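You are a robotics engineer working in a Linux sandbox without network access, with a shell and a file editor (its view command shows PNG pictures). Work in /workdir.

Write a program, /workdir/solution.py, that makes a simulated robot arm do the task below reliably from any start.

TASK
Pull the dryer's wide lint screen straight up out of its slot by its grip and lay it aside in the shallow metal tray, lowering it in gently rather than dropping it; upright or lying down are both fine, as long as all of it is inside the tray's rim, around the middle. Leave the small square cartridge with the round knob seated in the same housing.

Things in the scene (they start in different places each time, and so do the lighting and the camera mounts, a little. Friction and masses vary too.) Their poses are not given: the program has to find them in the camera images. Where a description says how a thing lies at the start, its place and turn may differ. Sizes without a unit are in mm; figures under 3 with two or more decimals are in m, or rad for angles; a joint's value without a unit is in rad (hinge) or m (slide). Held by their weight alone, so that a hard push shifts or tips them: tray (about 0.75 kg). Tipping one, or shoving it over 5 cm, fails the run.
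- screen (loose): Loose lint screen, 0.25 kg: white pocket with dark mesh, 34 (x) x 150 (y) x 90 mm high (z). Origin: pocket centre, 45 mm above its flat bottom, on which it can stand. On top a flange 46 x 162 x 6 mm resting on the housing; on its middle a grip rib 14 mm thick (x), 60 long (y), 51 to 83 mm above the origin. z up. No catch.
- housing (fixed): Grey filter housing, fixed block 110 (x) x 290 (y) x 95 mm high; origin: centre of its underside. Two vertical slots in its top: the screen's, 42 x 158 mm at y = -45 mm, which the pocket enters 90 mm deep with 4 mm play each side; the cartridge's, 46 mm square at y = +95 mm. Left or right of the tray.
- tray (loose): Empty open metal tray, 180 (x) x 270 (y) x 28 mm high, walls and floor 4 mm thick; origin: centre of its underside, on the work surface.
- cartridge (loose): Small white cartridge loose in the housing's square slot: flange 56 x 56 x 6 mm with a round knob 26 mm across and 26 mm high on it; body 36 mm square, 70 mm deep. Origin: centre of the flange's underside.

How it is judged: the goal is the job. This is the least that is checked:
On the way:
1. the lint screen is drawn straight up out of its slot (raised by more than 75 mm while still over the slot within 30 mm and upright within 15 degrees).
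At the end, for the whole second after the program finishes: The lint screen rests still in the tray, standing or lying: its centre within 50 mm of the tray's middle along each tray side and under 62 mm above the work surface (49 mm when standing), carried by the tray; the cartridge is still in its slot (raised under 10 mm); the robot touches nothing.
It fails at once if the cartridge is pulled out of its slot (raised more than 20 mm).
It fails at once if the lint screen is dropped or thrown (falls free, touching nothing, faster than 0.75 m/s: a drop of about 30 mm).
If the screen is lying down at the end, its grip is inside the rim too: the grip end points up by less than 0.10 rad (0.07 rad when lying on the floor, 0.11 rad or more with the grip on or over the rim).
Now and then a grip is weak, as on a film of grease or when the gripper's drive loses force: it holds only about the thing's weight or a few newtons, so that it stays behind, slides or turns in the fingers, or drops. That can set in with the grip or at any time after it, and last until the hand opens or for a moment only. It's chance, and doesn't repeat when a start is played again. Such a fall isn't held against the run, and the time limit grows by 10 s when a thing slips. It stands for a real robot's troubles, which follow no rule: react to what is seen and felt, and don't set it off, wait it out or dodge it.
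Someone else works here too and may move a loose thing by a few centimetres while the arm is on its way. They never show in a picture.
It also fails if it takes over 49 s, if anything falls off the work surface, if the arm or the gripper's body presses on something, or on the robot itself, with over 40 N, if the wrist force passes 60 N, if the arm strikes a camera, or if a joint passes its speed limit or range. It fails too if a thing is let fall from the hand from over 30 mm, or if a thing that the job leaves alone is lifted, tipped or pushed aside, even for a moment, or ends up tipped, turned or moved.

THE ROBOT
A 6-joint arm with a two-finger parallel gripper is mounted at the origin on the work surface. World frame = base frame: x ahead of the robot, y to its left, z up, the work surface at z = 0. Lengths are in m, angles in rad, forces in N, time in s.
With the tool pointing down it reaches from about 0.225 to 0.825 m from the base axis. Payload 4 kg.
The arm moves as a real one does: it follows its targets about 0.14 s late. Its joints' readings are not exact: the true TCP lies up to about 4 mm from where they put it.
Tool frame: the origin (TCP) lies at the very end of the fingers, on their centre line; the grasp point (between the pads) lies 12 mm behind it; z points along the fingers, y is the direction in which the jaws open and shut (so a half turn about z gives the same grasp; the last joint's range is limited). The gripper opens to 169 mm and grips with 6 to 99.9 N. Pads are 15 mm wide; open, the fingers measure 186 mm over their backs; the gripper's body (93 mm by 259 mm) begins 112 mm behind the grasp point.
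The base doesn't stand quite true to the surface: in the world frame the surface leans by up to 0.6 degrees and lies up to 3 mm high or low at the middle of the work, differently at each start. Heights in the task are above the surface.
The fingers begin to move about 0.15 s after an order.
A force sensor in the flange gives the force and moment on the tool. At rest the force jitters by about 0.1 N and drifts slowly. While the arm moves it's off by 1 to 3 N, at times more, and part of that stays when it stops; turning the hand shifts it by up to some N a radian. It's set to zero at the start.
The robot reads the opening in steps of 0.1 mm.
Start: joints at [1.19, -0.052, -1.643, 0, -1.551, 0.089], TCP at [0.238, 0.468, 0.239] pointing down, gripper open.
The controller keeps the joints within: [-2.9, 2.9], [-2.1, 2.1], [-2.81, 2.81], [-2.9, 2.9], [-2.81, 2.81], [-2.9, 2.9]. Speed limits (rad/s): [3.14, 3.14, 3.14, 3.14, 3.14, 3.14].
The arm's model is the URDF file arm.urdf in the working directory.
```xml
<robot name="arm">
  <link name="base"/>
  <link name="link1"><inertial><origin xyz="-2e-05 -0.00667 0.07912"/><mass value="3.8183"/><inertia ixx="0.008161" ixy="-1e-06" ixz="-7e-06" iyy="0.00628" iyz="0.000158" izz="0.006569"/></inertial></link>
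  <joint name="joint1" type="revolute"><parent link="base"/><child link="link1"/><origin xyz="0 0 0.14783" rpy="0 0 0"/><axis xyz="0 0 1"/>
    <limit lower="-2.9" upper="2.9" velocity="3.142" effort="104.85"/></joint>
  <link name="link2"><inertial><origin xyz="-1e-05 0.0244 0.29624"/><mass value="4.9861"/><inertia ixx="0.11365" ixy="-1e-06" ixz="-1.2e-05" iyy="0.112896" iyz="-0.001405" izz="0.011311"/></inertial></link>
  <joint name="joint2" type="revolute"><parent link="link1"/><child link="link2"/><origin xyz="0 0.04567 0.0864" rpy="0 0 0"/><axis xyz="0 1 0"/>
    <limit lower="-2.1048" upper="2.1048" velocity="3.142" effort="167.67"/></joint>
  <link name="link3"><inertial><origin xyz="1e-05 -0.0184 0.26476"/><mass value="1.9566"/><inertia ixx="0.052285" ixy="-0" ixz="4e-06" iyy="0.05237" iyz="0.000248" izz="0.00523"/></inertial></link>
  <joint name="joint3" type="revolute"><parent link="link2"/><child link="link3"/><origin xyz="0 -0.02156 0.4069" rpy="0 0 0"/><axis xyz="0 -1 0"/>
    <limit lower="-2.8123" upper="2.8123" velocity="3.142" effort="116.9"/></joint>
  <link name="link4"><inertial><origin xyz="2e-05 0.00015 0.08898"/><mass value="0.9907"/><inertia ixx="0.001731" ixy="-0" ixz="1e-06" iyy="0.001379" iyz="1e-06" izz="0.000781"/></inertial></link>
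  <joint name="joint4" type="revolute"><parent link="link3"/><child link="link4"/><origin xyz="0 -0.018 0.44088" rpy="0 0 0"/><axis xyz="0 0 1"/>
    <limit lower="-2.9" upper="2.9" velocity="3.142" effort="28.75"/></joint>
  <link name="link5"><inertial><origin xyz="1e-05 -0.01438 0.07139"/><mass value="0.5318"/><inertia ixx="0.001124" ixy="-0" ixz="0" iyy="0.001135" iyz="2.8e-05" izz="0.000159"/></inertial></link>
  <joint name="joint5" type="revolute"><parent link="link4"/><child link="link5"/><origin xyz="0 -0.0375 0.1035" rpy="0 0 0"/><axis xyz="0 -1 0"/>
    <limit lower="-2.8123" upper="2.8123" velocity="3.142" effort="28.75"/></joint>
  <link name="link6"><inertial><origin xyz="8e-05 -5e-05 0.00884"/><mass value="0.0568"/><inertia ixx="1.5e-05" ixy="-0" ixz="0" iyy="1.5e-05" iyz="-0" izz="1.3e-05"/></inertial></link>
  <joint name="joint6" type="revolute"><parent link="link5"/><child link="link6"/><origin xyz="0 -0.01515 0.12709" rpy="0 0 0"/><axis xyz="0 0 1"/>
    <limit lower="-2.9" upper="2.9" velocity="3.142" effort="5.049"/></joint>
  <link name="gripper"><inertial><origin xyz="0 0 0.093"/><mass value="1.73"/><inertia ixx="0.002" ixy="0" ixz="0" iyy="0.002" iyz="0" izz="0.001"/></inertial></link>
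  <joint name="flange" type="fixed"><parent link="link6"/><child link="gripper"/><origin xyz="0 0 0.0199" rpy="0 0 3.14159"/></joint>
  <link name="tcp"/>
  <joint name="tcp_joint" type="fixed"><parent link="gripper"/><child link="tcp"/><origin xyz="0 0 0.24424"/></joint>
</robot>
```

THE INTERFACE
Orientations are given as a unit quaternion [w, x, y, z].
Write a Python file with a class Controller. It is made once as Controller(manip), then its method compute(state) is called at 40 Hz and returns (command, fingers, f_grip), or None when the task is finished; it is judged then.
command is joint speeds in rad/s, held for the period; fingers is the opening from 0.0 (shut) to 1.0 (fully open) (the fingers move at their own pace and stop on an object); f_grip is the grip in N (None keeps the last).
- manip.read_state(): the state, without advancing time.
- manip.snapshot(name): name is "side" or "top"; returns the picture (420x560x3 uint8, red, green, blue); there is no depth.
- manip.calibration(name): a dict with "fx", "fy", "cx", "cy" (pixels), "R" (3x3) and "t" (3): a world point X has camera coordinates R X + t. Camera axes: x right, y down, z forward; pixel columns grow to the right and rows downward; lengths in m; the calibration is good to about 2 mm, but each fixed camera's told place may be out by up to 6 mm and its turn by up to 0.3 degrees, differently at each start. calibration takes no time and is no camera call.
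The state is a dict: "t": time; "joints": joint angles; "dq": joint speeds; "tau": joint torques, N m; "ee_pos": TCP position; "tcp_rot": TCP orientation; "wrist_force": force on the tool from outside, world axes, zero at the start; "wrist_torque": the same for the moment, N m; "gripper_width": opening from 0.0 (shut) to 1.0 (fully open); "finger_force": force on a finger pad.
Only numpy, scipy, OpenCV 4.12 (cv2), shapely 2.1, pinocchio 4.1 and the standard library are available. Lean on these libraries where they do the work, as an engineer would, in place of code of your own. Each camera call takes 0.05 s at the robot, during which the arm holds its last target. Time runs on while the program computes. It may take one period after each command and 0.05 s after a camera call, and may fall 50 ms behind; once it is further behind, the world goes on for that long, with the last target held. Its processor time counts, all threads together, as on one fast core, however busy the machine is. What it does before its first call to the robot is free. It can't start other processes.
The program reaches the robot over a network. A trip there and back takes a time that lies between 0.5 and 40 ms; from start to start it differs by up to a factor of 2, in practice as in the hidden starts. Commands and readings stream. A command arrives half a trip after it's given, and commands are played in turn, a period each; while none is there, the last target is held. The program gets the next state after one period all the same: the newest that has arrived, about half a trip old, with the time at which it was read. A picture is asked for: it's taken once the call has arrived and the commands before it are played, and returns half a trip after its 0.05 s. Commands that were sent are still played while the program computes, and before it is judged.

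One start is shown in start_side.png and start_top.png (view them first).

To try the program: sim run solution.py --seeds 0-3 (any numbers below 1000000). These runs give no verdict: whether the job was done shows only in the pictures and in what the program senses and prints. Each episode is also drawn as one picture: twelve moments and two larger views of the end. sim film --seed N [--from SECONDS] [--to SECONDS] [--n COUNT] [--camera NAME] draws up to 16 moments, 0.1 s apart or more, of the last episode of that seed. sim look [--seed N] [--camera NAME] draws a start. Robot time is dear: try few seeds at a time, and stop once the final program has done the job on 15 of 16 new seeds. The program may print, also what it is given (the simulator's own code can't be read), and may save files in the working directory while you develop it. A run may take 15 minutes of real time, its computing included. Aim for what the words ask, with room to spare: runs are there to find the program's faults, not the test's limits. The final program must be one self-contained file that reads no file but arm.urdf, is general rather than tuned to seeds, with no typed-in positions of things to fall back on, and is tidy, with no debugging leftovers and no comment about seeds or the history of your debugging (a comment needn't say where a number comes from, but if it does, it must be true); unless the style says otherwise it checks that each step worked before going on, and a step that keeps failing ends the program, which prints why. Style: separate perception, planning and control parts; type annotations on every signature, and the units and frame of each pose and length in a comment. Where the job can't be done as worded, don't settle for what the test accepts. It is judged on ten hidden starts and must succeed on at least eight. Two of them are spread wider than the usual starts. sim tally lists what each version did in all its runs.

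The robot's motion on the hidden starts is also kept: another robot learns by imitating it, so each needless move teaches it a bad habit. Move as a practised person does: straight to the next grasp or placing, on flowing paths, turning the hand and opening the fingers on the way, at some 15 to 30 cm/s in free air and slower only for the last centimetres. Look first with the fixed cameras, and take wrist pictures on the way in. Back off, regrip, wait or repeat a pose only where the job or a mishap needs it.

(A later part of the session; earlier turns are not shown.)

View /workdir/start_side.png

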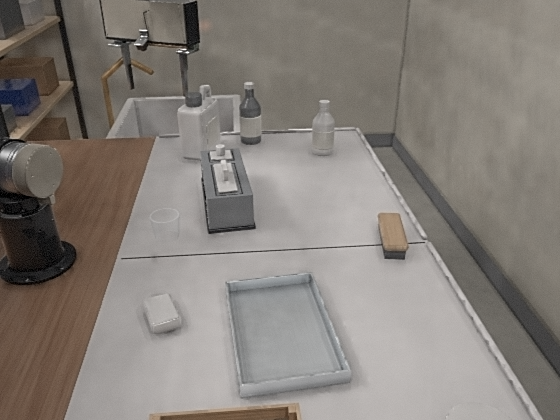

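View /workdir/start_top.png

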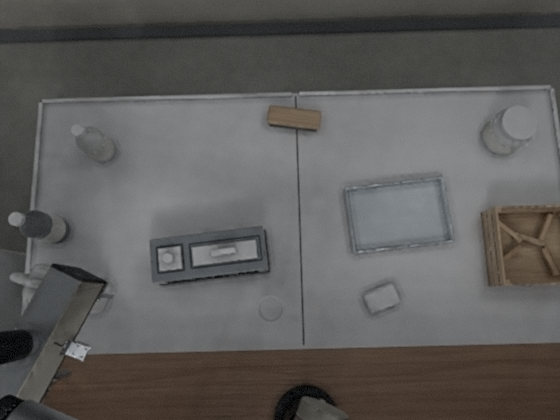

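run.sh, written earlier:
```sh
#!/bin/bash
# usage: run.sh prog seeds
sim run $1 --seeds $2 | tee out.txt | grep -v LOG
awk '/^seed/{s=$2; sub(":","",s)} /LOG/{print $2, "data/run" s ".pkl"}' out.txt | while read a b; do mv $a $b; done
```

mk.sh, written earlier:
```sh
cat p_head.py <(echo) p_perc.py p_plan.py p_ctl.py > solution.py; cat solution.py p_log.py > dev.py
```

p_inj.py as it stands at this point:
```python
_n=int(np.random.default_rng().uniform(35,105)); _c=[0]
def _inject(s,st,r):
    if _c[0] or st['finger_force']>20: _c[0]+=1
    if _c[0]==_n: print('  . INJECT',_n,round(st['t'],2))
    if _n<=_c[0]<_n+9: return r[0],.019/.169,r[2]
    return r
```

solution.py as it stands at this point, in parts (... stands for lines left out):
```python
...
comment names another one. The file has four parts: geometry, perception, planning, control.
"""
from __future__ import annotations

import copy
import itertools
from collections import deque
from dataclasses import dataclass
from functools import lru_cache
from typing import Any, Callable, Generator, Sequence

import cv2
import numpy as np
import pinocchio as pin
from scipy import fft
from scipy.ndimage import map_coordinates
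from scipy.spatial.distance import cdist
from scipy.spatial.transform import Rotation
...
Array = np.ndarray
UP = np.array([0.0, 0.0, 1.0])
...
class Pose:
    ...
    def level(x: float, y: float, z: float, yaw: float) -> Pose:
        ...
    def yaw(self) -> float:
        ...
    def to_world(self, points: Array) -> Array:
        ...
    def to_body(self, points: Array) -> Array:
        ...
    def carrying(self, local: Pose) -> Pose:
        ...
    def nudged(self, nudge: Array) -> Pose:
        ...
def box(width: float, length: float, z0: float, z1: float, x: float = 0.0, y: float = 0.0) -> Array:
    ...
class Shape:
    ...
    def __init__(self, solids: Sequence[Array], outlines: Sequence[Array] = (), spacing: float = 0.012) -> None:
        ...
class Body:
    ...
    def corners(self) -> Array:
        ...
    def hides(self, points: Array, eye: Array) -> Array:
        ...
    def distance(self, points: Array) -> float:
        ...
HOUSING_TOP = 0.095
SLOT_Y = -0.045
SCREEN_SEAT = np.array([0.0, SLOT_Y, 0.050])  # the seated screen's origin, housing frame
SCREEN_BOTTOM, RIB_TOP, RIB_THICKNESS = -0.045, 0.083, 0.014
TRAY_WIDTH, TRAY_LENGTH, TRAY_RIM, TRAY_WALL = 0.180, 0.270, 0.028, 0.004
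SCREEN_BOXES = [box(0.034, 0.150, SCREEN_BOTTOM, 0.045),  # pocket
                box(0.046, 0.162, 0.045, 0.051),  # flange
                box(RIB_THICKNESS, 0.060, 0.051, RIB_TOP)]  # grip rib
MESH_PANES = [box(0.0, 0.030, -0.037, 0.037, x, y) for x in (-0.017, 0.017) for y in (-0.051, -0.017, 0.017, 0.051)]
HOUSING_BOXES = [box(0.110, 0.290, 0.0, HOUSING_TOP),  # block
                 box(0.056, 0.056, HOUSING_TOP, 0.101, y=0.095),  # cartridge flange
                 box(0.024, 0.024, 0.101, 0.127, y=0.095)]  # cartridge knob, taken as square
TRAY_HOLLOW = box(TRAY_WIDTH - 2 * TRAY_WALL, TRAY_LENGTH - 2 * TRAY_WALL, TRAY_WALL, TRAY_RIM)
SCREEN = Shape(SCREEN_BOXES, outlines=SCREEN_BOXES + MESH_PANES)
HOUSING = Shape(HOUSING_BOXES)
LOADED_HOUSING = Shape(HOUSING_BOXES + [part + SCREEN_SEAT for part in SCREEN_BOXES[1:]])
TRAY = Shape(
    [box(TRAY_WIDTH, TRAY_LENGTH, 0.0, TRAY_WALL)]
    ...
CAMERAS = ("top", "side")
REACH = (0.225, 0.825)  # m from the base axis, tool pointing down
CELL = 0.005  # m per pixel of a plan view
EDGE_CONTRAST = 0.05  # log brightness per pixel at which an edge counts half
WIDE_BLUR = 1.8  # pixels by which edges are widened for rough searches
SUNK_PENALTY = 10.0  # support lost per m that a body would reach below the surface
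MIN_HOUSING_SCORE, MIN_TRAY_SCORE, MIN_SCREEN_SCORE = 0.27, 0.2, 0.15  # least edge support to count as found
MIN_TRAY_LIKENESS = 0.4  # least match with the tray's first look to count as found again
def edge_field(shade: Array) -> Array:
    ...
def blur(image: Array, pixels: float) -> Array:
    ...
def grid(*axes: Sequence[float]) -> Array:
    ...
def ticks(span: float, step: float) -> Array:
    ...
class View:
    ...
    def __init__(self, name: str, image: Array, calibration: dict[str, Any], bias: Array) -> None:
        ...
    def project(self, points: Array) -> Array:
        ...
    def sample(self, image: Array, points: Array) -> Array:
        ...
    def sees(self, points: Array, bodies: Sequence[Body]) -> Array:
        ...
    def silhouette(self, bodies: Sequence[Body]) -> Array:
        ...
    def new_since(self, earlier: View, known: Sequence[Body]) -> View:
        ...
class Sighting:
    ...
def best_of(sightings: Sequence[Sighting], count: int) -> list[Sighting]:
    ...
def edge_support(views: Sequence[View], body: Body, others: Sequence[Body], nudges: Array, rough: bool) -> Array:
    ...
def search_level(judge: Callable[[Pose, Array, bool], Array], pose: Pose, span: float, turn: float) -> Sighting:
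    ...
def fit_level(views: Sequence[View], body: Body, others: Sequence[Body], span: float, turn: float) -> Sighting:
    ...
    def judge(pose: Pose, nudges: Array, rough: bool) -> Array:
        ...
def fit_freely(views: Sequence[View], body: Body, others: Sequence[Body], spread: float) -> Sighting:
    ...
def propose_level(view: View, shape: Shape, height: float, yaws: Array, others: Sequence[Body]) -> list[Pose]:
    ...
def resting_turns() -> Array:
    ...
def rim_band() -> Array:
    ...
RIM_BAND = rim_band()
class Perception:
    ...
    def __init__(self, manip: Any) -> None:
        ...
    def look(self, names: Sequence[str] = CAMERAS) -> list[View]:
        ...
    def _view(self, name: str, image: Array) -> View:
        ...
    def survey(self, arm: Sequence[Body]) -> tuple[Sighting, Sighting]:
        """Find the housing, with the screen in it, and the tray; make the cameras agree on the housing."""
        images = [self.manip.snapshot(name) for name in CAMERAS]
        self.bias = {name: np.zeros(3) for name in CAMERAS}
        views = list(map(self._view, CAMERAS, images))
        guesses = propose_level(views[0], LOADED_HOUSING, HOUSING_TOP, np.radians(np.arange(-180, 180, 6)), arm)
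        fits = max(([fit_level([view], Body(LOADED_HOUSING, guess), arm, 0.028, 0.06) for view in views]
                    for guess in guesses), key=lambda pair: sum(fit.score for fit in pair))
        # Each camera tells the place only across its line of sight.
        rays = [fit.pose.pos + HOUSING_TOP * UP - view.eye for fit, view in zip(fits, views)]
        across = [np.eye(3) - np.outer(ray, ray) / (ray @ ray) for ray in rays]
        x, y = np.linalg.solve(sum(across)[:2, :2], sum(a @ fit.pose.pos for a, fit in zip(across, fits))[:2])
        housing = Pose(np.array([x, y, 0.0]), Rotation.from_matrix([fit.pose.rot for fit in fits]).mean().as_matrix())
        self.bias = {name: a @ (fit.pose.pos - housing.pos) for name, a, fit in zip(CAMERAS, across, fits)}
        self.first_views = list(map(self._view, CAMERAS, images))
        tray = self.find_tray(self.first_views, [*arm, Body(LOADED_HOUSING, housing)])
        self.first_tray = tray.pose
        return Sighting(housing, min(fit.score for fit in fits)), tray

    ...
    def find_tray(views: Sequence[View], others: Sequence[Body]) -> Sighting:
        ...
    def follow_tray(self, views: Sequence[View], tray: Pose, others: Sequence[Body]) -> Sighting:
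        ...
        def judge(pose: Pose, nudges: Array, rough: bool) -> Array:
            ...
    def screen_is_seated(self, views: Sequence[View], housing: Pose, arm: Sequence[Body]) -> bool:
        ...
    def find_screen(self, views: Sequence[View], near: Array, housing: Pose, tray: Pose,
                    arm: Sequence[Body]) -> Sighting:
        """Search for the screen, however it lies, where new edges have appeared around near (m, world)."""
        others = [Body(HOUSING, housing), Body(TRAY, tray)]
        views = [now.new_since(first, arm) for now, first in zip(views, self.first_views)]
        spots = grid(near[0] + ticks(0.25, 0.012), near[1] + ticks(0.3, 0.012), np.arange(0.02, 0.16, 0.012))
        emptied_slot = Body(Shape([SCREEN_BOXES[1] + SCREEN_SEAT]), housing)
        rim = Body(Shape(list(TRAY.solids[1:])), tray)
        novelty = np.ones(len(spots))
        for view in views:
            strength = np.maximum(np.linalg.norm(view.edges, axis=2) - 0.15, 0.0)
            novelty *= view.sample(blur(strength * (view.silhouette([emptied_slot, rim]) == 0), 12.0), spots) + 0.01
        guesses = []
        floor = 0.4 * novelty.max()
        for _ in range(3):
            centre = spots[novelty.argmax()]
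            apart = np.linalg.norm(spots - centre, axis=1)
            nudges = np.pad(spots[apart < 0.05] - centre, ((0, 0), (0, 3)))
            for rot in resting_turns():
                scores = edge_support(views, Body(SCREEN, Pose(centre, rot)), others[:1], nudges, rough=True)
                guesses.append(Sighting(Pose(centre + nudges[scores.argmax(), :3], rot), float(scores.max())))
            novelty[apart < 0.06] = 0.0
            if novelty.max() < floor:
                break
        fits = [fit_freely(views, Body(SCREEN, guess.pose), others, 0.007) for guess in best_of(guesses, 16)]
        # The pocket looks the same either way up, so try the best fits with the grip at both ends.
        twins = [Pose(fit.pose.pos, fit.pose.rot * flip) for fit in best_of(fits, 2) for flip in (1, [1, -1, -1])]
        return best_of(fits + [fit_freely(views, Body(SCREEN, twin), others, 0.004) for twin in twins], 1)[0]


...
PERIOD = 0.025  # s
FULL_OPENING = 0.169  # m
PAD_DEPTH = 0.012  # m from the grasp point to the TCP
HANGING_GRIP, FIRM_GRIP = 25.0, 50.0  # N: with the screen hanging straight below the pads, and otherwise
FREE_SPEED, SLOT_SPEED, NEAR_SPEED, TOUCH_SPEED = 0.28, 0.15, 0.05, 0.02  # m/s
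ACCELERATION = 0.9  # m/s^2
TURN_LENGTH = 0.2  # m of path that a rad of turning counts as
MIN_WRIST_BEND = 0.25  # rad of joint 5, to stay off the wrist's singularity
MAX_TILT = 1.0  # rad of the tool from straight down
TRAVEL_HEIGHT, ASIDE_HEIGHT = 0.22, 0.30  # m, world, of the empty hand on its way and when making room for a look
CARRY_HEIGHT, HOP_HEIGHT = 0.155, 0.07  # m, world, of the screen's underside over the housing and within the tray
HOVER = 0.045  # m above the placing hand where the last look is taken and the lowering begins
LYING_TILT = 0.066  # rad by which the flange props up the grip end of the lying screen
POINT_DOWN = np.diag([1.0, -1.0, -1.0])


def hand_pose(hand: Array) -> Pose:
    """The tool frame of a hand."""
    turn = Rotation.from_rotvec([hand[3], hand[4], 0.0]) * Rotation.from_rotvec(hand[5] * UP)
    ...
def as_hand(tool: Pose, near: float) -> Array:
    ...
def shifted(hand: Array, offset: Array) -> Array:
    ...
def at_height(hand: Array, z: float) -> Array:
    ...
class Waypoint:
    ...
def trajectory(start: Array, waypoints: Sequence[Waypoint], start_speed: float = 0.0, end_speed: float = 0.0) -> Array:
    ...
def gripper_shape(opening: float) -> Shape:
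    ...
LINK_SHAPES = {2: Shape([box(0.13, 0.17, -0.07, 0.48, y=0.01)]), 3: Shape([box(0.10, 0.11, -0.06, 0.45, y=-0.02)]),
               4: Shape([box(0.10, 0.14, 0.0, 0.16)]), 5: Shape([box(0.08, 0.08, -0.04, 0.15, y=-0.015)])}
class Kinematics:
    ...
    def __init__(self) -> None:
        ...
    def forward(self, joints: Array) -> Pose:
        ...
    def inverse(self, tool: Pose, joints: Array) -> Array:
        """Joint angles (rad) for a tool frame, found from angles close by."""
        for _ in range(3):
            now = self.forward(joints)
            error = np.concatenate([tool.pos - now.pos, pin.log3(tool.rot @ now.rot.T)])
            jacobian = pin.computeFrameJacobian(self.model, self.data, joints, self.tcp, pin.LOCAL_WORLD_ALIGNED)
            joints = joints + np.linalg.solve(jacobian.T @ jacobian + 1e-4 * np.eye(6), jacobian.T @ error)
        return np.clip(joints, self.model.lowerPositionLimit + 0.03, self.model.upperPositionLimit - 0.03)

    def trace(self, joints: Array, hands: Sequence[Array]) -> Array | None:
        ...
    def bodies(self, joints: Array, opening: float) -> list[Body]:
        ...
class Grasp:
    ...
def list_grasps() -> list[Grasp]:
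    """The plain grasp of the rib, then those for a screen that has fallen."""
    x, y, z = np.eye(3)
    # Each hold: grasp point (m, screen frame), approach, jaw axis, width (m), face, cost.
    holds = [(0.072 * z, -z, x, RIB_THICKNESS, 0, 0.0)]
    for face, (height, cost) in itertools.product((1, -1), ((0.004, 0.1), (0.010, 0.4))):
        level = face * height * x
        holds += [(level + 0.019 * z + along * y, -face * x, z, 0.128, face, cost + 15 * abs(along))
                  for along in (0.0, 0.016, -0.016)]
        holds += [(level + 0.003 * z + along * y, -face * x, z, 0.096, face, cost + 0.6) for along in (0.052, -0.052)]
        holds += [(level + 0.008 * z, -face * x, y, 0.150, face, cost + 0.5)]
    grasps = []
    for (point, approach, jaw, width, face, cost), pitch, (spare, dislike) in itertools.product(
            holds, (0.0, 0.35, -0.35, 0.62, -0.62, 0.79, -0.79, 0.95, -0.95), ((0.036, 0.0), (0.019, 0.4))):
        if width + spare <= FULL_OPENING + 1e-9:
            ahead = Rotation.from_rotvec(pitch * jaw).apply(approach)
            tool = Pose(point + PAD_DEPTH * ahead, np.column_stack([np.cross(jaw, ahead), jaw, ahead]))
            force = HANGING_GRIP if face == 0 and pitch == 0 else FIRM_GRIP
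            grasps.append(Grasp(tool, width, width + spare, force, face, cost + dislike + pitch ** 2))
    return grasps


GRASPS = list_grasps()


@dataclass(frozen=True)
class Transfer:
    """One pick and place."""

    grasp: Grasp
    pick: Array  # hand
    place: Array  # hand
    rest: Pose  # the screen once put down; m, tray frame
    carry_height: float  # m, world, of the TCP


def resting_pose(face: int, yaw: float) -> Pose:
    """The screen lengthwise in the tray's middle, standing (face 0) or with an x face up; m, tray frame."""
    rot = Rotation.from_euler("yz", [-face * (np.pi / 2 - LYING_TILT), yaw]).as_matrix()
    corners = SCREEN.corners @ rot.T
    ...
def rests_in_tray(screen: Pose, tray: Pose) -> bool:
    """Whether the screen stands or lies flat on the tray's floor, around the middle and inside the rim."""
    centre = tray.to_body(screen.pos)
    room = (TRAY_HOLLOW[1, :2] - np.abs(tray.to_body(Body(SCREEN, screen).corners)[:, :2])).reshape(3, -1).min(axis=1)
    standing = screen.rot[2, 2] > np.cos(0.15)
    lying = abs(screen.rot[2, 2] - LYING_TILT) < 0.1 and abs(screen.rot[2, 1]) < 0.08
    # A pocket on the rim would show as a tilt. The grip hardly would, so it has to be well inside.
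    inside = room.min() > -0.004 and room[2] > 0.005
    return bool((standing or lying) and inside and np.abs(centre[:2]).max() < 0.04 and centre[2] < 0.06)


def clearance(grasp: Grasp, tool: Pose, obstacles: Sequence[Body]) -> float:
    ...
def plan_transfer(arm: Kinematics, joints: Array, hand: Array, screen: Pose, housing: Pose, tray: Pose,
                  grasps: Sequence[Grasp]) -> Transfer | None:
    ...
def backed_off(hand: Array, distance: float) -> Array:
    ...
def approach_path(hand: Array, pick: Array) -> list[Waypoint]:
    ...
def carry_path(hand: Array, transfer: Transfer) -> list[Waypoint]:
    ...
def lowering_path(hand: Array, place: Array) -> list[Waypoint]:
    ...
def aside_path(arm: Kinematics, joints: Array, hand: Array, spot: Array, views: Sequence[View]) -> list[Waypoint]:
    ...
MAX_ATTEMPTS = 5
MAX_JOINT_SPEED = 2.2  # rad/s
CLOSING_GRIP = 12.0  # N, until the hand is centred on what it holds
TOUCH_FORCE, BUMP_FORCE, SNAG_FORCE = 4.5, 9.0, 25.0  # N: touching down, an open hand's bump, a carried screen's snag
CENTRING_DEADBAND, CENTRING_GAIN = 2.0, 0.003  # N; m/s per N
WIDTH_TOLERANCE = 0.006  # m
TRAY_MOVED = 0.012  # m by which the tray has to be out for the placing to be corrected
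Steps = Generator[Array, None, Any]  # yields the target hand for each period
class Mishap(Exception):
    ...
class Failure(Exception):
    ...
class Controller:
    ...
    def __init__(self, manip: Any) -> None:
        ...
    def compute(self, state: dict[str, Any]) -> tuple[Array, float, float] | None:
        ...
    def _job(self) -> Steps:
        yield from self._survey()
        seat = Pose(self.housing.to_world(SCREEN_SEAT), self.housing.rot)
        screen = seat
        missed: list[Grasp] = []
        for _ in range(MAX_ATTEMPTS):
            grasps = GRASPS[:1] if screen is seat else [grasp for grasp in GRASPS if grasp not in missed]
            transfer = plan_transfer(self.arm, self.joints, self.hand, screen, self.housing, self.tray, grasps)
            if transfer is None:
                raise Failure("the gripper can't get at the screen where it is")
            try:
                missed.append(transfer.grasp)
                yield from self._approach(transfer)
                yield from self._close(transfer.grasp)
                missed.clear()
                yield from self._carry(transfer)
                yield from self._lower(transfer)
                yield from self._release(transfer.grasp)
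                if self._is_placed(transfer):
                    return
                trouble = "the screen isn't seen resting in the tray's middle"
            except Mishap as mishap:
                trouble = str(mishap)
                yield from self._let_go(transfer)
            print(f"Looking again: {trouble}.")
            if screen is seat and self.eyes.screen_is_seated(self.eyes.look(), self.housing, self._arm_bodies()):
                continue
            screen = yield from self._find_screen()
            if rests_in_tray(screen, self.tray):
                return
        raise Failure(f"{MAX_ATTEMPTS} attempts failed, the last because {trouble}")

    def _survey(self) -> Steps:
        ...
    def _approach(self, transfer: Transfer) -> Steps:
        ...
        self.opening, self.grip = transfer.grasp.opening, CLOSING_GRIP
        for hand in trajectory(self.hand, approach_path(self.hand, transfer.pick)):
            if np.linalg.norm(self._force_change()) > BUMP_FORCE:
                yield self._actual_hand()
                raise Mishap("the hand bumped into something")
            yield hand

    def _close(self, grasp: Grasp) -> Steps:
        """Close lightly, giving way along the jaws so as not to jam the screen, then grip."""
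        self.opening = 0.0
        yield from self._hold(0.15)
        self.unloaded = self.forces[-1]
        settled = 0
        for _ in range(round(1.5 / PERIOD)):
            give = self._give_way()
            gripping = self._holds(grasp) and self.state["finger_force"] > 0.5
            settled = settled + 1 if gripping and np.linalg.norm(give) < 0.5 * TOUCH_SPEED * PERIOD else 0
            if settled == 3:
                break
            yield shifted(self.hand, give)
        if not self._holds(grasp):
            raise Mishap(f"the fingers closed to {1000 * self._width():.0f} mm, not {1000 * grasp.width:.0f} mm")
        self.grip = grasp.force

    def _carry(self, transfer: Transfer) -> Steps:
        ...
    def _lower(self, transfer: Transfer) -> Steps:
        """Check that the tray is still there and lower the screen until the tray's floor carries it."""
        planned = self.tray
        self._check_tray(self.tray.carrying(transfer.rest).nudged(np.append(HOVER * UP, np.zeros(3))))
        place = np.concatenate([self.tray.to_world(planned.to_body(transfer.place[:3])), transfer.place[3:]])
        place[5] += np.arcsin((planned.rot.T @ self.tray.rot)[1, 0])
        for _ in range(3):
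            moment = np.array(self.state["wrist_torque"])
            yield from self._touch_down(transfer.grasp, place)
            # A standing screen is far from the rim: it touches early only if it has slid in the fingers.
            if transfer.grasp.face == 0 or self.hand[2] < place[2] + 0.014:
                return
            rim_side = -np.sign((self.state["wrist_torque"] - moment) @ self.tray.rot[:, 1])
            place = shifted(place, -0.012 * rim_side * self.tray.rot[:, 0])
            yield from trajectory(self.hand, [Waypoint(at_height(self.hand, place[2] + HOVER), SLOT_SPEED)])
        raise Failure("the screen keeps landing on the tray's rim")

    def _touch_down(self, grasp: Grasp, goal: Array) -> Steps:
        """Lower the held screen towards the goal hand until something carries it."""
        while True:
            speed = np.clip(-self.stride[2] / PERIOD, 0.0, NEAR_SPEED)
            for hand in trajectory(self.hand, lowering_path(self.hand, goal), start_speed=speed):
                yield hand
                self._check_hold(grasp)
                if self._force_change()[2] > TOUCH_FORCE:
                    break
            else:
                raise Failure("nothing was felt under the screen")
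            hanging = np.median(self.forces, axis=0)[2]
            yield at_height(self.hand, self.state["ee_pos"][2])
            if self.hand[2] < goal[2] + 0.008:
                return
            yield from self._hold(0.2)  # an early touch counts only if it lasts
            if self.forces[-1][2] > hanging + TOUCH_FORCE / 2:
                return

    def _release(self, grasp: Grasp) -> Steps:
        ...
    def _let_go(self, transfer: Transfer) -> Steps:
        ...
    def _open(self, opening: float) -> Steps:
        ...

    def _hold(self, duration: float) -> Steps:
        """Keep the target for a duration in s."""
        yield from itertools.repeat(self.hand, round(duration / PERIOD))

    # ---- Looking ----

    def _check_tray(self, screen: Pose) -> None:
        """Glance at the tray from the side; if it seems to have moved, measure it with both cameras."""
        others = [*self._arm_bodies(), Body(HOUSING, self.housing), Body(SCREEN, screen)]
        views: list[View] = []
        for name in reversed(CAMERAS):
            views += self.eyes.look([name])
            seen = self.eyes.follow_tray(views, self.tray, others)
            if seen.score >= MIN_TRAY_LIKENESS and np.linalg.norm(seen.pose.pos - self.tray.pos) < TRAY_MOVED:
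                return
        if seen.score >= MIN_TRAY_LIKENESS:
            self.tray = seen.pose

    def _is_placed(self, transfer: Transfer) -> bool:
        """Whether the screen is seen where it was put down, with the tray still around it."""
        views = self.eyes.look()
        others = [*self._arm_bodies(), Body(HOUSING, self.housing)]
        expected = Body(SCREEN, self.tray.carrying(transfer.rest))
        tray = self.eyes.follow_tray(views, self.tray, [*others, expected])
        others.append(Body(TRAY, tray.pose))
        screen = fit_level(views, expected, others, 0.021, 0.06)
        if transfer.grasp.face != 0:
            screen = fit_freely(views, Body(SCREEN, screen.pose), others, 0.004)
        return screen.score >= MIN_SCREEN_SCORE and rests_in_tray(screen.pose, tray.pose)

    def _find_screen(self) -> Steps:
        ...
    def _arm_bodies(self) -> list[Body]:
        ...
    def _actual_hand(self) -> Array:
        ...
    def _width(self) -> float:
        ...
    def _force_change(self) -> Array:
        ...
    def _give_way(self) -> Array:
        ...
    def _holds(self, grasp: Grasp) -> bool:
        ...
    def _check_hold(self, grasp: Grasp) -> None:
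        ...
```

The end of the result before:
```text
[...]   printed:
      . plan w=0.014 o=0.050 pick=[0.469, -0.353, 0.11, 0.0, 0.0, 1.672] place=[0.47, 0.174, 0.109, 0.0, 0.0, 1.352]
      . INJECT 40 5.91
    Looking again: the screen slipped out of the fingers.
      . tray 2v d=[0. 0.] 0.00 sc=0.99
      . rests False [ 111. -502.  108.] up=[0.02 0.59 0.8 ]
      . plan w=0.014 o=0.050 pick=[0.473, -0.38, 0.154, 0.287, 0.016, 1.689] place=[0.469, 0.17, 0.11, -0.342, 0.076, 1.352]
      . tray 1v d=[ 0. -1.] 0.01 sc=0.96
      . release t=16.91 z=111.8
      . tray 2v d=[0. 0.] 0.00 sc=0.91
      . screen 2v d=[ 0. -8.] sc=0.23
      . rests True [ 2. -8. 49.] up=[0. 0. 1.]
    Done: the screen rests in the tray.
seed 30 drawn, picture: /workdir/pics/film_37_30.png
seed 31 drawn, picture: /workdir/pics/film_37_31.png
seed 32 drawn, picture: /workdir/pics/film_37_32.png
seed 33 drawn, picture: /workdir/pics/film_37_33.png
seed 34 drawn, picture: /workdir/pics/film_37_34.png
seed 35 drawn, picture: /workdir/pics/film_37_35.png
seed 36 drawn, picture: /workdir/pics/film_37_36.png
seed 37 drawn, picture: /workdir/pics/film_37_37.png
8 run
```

```bash
cd /workdir; cat > ends.py <<'E'
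import re,cv2,numpy as np,sys
F=re.findall(r'seed (\d+) drawn, picture: (\S+)',open('out.txt').read())
T=[]
for s,f in F:
    im=cv2.imread(f)[675:]; t=np.hstack([im[90:390,110:510],im[130:430,720:1080]]).copy(); cv2.putText(t,s,(5,25),0,.9,(0,255,255),2); T.append(t)
while len(T)%2: T.append(T[0]*0)
for k in range(0,len(T),8): cv2.imwrite(f'e{k//8}.png',np.vstack([np.hstack(T[i:i+2]) for i in range(k,min(k+8,len(T)),2)]))
E
python ends.py; sim tally
```

View /workdir/e0.png

View /workdir/pics/film_37_37.png

```text
version 1, grab.py: 12 runs, on seeds 0-11; peak wrist force 0 N, highest fall 0 mm, largest shift of a thing to be left alone 0 mm
version 2, dev.py: 2 runs, on seeds 9-10; peak wrist force 7 N, highest fall 0 mm, largest shift of a thing to be left alone 0 mm
version 3, drop.py: 10 runs, on seeds 20-29; peak wrist force 39 N, highest fall 125 mm, largest shift of a thing to be left alone 0 mm
version 4, dev.py: 5 runs, on seeds 9,21-22,27-28; peak wrist force 12 N, highest fall 0 mm, largest shift of a thing to be left alone 0 mm
version 5, inj.py: 8 runs, on seeds 30-37; peak wrist force 11 N, highest fall 123 mm, largest shift of a thing to be left alone 0 mm
The program as it stands hasn't run.
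```

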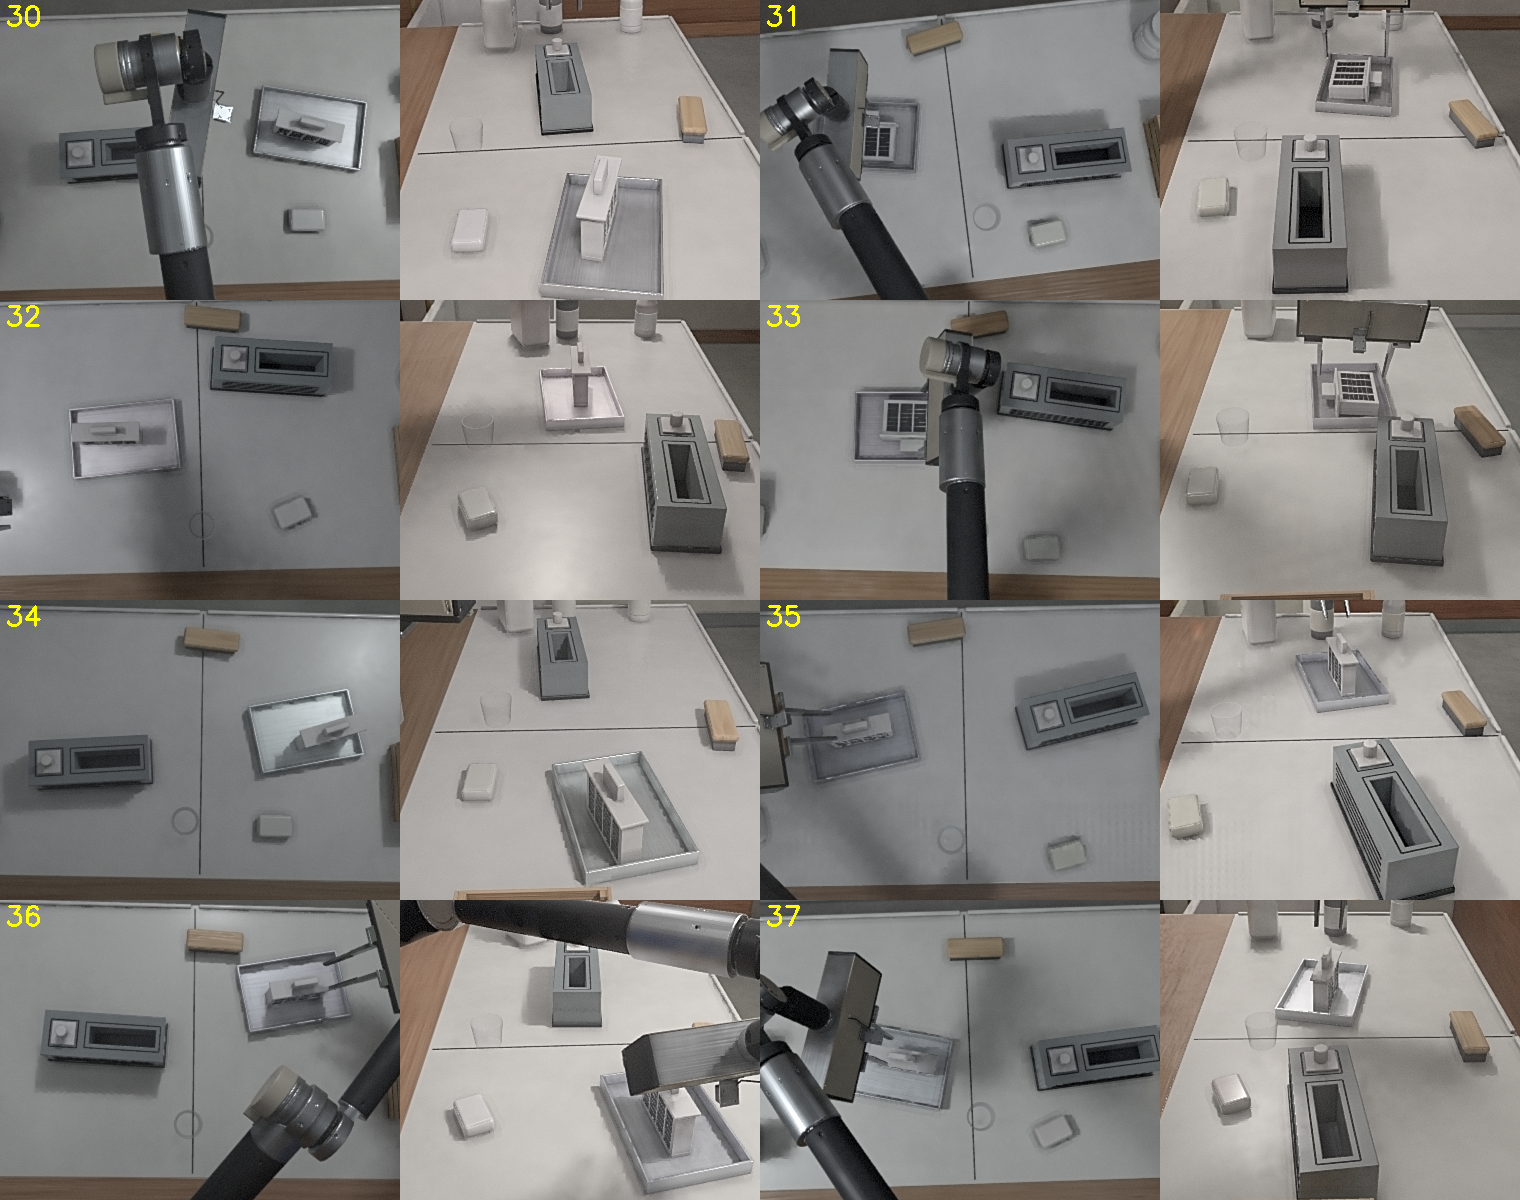

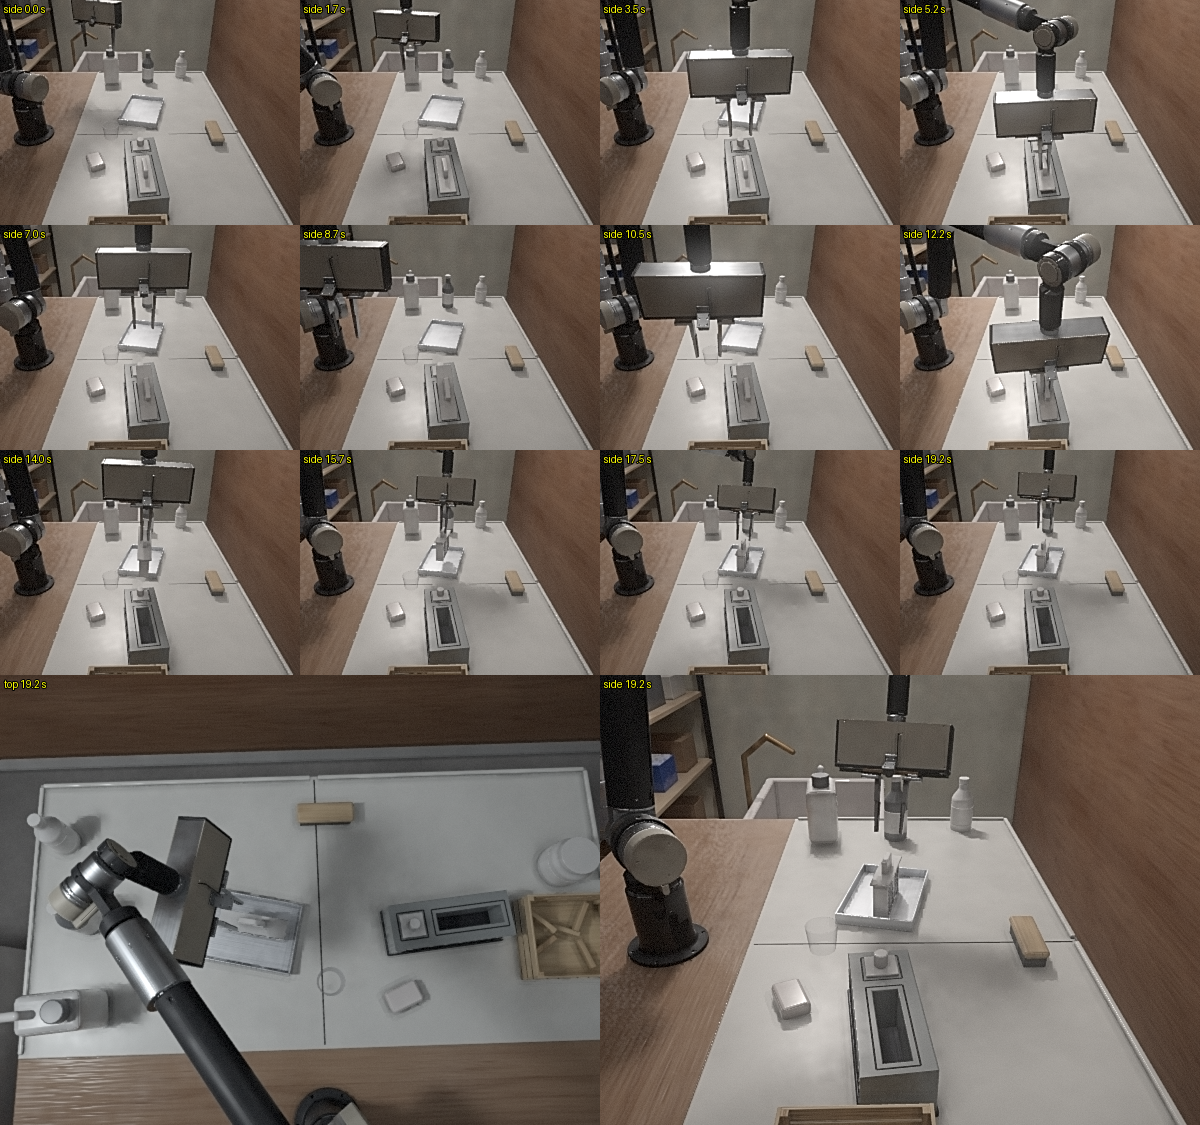

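```bash
cd /workdir; python - <<'E'
def sub(s,a,b):
    assert a in s,a
    return s.replace(a,b)
s=open('p_head.py').read()
s=sub(s,"import dataclass","import dataclass, replace")
open('p_head.py','w').write(s)
s=open('p_perc.py').read()
s=sub(s,"min(fit.score for fit in fits)","float(np.mean([fit.score for fit in fits]))")
open('p_perc.py','w').write(s)
s=open('p_plan.py').read()
s=sub(s,'''    carry_height: float  # m, world, of the TCP
''','''    carry_height: float  # m, world, of the TCP

    def following(self, old: Pose, new: Pose) -> Transfer:
        """The same transfer after the tray has moved from the old pose to the new one."""
        heading = self.place[5] + np.arcsin((old.rot.T @ new.rot)[1, 0])
        return replace(self, place=np.r_[new.to_world(old.to_body(self.place[:3])), self.place[3:5], heading])
''')
s=sub(s,"max() < 0.04 and","max() < CENTRED and")
s=sub(s,"LYING_TILT = ","CENTRED = 0.033  # m from the tray's middle, along each side, within which the screen is left to rest\nLYING_TILT = ")
open('p_plan.py','w').write(s)
s=open('p_ctl.py').read()
s=sub(s,'''                yield from self._close(transfer.grasp)
                missed.clear()
''','''                transfer = yield from self._close(transfer)
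                missed.clear()
''')
a=s.index("    def _close"); b=s.index("        settled = 0")
s=s[:a]+'''    def _close(self, transfer: Transfer) -> Steps:
        """Close lightly, giving way so as not to jam the screen, then grip; returns the transfer, up to date."""
        grasp = transfer.grasp
        self.opening = 0.0
        yield self.hand
        self.unloaded = np.median(self.forces, axis=0)
        transfer = self._follow_tray(transfer, self.eyes.look())  # while the fingers get going
'''+s[b:]
s=sub(s,"        self.grip = grasp.force\n","        self.grip = grasp.force\n        return transfer\n")
a=s.index("        planned = self.tray"); b=s.index("        for _ in range(3):\n            moment")
s=s[:a]+'''        place = self._follow_tray(transfer, self.eyes.look(["side"])).place
'''+s[b:]
a=s.index("    def _check_tray"); b=s.index("    def _is_placed")
s=s[:a]+'''    def _follow_tray(self, transfer: Transfer, views: list[View]) -> Transfer:
        """The transfer, corrected if the tray has moved; a move is always measured with both cameras."""
        tool, held = hand_pose(self._actual_hand()), transfer.grasp.tool
        screen = tool.carrying(Pose(held.to_body(np.zeros(3)), held.rot.T))
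        others = [*self._arm_bodies(), Body(HOUSING, self.housing), Body(SCREEN, screen)]
        seen = self.eyes.follow_tray(views, self.tray, others)
        found = seen.score >= MIN_TRAY_LIKENESS
        if found and np.linalg.norm(seen.pose.pos - self.tray.pos) < TRAY_MOVED:
            return transfer
        if len(views) == 1:
            return self._follow_tray(transfer, views + self.eyes.look(["top"]))
        if not found:
            print("The tray is hard to make out: going by where it was last seen.")
            return transfer
        old, self.tray = self.tray, seen.pose
        return transfer.following(old, self.tray)

'''+s[b:]
s=sub(s,'''        while True:
''','''        last_touch = np.inf  # m, world, height of the TCP
        while True:
''')
s=sub(s,'''            if self.hand[2] < goal[2] + 0.008:
                return
            yield from self._hold(0.2)  # an early touch counts only if it lasts
''','''            if self.hand[2] < goal[2] + 0.008 or self.hand[2] > last_touch - 0.002:
                return
            last_touch = self.hand[2]
            yield from self._hold(0.2)  # an early touch counts only if it lasts or comes again
''')
s=sub(s,"        return screen.score >= MIN_SCREEN_SCORE and rests_in_tray(screen.pose, tray.pose)","        seen = tray.score >= MIN_TRAY_LIKENESS and screen.score >= MIN_SCREEN_SCORE\n        return seen and rests_in_tray(screen.pose, tray.pose)")
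open('p_ctl.py','w').write(s)
E
bash mk.sh
cat dev.py - > slid.py <<'E'
_pt=plan_transfer
def plan_transfer(*a):
    t=_pt(*a); return replace(t,pick=shifted(t.pick,.014*UP))
E
./run.sh slid.py 40-41; sed -i 's/uniform(35,105)/uniform(42,85)/' p_inj.py; bash mk.sh; ./run.sh inj.py 42-47; python ends.py; awk 'length>120' solution.py
```

View /workdir/e0.png

```text
seed 40: ran (11.6 s, 0.14 s of it while the program computed)
  peaks (forces smoothed over 0.04 s; joint_speed as a share of its limit): {'wrist_N': 15.63, 'joint_speed': 0.25}
  printed:
      . plan w=0.014 o=0.050 pick=[0.545, -0.255, 0.11, 0.0, 0.0, 1.349] place=[0.47, 0.337, 0.109, 0.0, 0.0, 1.492]
      . tray 2v d=[1. 0.] 0.01 sc=0.94
      . tray 1v d=[ 0. -2.] 0.00 sc=0.88
      . release t=9.33 z=121.3
      . tray 2v d=[0. 0.] 0.00 sc=0.89
      . screen 2v d=[ 4. -2.] sc=0.29
      . rests True [ 4. -2. 49.] up=[0. 0. 1.]
    Done: the screen rests in the tray.
seed 41: ran (11.91 s, 0.13 s of it while the program computed)
  peaks (forces smoothed over 0.04 s; joint_speed as a share of its limit): {'wrist_N': 16.06, 'joint_speed': 0.28}; upsets: ['tray was moved 15 mm at 7.6 s']
  printed:
      . plan w=0.014 o=0.050 pick=[0.644, 0.084, 0.11, 0.0, 0.0, 1.741] place=[0.521, -0.247, 0.109, 0.0, 0.0, 1.614]
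      . tray 2v d=[0. 0.] 0.00 sc=1.00
    Looking again: the screen slipped out of the fingers.
      . plan w=0.014 o=0.050 pick=[0.644, 0.084, 0.11, 0.0, 0.0, 1.741] place=[0.521, -0.247, 0.109, 0.0, 0.0, 1.614]
      . tray 2v d=[0. 0.] 0.00 sc=1.00
      . tray 1v d=[  1. -15.] 0.00 sc=0.83
      . tray 2v d=[  1. -15.] 0.00 sc=0.86
      . release t=9.64 z=127.7
      . tray 2v d=[0. 0.] 0.00 sc=0.92
      . screen 2v d=[-5.  3.] sc=0.26
      . rests True [-5.  3. 49.] up=[0. 0. 1.]
    Done: the screen rests in the tray.
seed 40 drawn, picture: /workdir/pics/film_39_40.png
seed 41 drawn, picture: /workdir/pics/film_39_41.png
2 run
seed 42: ran (17.12 s, 1.57 s of it while the program computed)
  peaks (forces smoothed over 0.04 s; joint_speed as a share of its limit): {'wrist_N': 5.35, 'joint_speed': 0.32}
  printed:
      . plan w=0.014 o=0.050 pick=[0.456, 0.236, 0.11, 0.0, 0.0, 1.668] place=[0.551, -0.116, 0.109, 0.0, 0.0, 1.71]
      . tray 2v d=[0. 0.] 0.00 sc=1.00
      . INJECT 42 4.1
    Looking again: the screen slipped out of the fingers.
      . tray 2v d=[0. 0.] 0.00 sc=0.99
      . rests False [-261.  354.   21.] up=[-1.   -0.06  0.06]
      . plan w=0.128 o=0.164 pick=[0.262, 0.199, 0.014, -0.058, -0.068, 1.621] place=[0.552, -0.116, 0.017, 0.009, -0.065, 1.71]
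      . tray 2v d=[0. 0.] 0.00 sc=0.99
      . tray 1v d=[0. 0.] 0.00 sc=0.87
      . release t=14.83 z=18.8
      . tray 2v d=[0. 0.] 0.00 sc=0.94
      . screen 2v d=[0. 0.] sc=0.52
      . rests True [-18.   0.  23.] up=[-1.   -0.02  0.09]
    Done: the screen rests in the tray.
seed 43: ran (10.36 s, 1.3 s of it while the program computed)
  peaks (forces smoothed over 0.04 s; joint_speed as a share of its limit): {'wrist_N': 4.66, 'joint_speed': 0.31}
  printed:
      . plan w=0.014 o=0.050 pick=[0.48, 0.022, 0.11, 0.0, 0.0, 1.737] place=[0.587, -0.279, 0.109, 0.0, 0.0, 1.45]
      . tray 2v d=[-1.  2.] 0.01 sc=0.68
      . INJECT 63 5.29
    Looking again: the screen slipped out of the fingers.
      . tray 2v d=[0. 0.] 0.01 sc=0.77
      . rests True [-26.  24.  49.] up=[-0.01  0.02  1.  ]
    Done: the screen rests in the tray.
seed 44: stopped at 31.12 s: the arm or the gripper's body pressed on something with over 40 N (31.12 s, 4.81 s of it while the program computed)
  peaks (forces smoothed over 0.04 s; joint_speed as a share of its limit): {'wrist_N': 42.18, 'joint_speed': 0.65}
  printed:
      . plan w=0.014 o=0.050 pick=[0.497, 0.11, 0.11, 0.0, 0.0, 1.805] place=[0.454, -0.262, 0.109, 0.0, 0.0, 1.484]
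      . tray 2v d=[0. 0.] 0.00 sc=0.85
      . INJECT 52 4.81
    Looking again: the screen slipped out of the fingers.
      . tray 2v d=[0. 0.] 0.00 sc=0.66
      . rests False [61. 51. 92.] up=[ 0.05  0.81 -0.59]
      . plan w=0.128 o=0.164 pick=[0.524, -0.227, 0.074, 0.41, -0.911, -0.354] place=[0.454, -0.253, 0.021, 0.792, -0.017, -1.686]
    Looking again: the hand bumped into something.
      . tray 2v d=[ 0. -1.] 0.00 sc=0.71
      . rests False [60. 55. 92.] up=[ 0.05  0.78 -0.62]
      . plan w=0.128 o=0.164 pick=[0.522, -0.223, 0.072, 0.516, -0.76, -0.296] place=[0.454, -0.253, 0.022, 0.951, -0.038, -1.692]
    Looking again: the hand bumped into something.
      . tray 2v d=[0. 1.] 0.00 sc=0.72
      . rests False [60. 49. 92.] up=[ 0.06  0.8  -0.59]
      . plan w=0.128 o=0.164 pick=[0.515, -0.227, 0.073, 0.589, 0.559, 0.141] place=[0.455, -0.252, 0.022, 0.943, -0.127, 1.517]
    Looking again: the hand bumped into something.
      . tray 2v d=[ 0. -1.] 0.00 sc=0.72
      . rests False [59. 42. 93.] up=[ 0.07  0.87 -0.48]
      . plan w=0.128 o=0.164 pick=[0.51, -0.239, 0.077, 0.406, 0.885, 0.196] place=[0.455, -0.256, 0.019, 0.613, -0.111, 1.505]
seed 45: stopped at 10.57 s: the arm or the gripper's body pressed on something with over 40 N (10.57 s, 1.33 s of it while the program computed)
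  peaks (forces smoothed over 0.04 s; joint_speed as a share of its limit): {'wrist_N': 45.9, 'joint_speed': 0.66}
  printed:
      . plan w=0.014 o=0.050 pick=[0.538, 0.139, 0.11, 0.0, 0.0, 1.732] place=[0.497, -0.233, 0.109, 0.0, 0.0, 1.615]
      . tray 2v d=[0. 0.] 0.00 sc=0.95
      . INJECT 50 4.78
    Looking again: the screen slipped out of the fingers.
      . tray 2v d=[ 0. -1.] 0.00 sc=0.81
      . rests False [38.  3. 86.] up=[ 0.   -0.51 -0.86]
      . plan w=0.15 o=0.169 pick=[0.531, -0.22, 0.072, 0.524, 0.744, 0.083] place=[0.495, -0.234, 0.021, 0.038, -0.855, 0.044]
seed 46: ran (17.49 s, 1.31 s of it while the program computed)
  peaks (forces smoothed over 0.04 s; joint_speed as a share of its limit): {'wrist_N': 6.98, 'joint_speed': 0.29}
  printed:
      . plan w=0.014 o=0.050 pick=[0.5, 0.044, 0.11, 0.0, 0.0, 1.637] place=[0.574, -0.311, 0.109, 0.0, 0.0, 1.702]
      . tray 2v d=[0. 0.] 0.00 sc=0.96
      . INJECT 80 5.65
    Looking again: the screen slipped out of the fingers.
      . tray 2v d=[ 1. -6.] -0.01 sc=0.80
      . rests False [  8. -47.  50.] up=[ 0.02 -0.02  1.  ]
      . plan w=0.014 o=0.050 pick=[0.587, -0.362, 0.11, -0.016, -0.024, 1.728] place=[0.575, -0.317, 0.109, 0.0, 0.0, 1.694]
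      . tray 2v d=[0. 0.] 0.00 sc=0.83
      . tray 1v d=[-1.  0.] 0.01 sc=0.88
      . release t=15.18 z=112.0
      . tray 2v d=[-1.  0.] 0.00 sc=0.84
      . screen 2v d=[-3.  4.] sc=0.29
      . rests True [-1.  4. 49.] up=[0. 0. 1.]
    Done: the screen rests in the tray.
seed 47: ran (16.27 s, 1.25 s of it while the program computed)
  peaks (forces smoothed over 0.04 s; joint_speed as a share of its limit): {'wrist_N': 3.83, 'joint_speed': 0.23}
  printed:
      . plan w=0.014 o=0.050 pick=[0.554, 0.246, 0.11, 0.0, 0.0, 1.369] place=[0.598, -0.21, 0.109, 0.0, 0.0, 1.745]
      . tray 2v d=[0. 0.] 0.00 sc=0.97
      . INJECT 45 4.32
    Looking again: the screen slipped out of the fingers.
      . tray 2v d=[0. 0.] 0.00 sc=0.97
      . rests False [ 47. 405. 139.] up=[-0.03 -0.03  1.  ]
      . plan w=0.014 o=0.050 pick=[0.576, 0.199, 0.199, -0.029, 0.029, 1.475] place=[0.598, -0.21, 0.109, 0.0, 0.0, 1.745]
      . tray 2v d=[0. 0.] 0.00 sc=0.97
      . tray 1v d=[0. 0.] 0.00 sc=0.86
      . release t=13.99 z=112.8
      . tray 2v d=[0. 0.] 0.00 sc=0.93
      . screen 2v d=[0. 4.] sc=0.35
      . rests True [ 1.  4. 49.] up=[0. 0. 1.]
    Done: the screen rests in the tray.
seed 42 drawn, picture: /workdir/pics/film_45_42.png
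seed 43 drawn, picture: /workdir/pics/film_45_43.png
seed 44 drawn, picture: /workdir/pics/film_45_44.png
seed 45 drawn, picture: /workdir/pics/film_45_45.png
seed 46 drawn, picture: /workdir/pics/film_45_46.png
seed 47 drawn, picture: /workdir/pics/film_45_47.png
6 run
```

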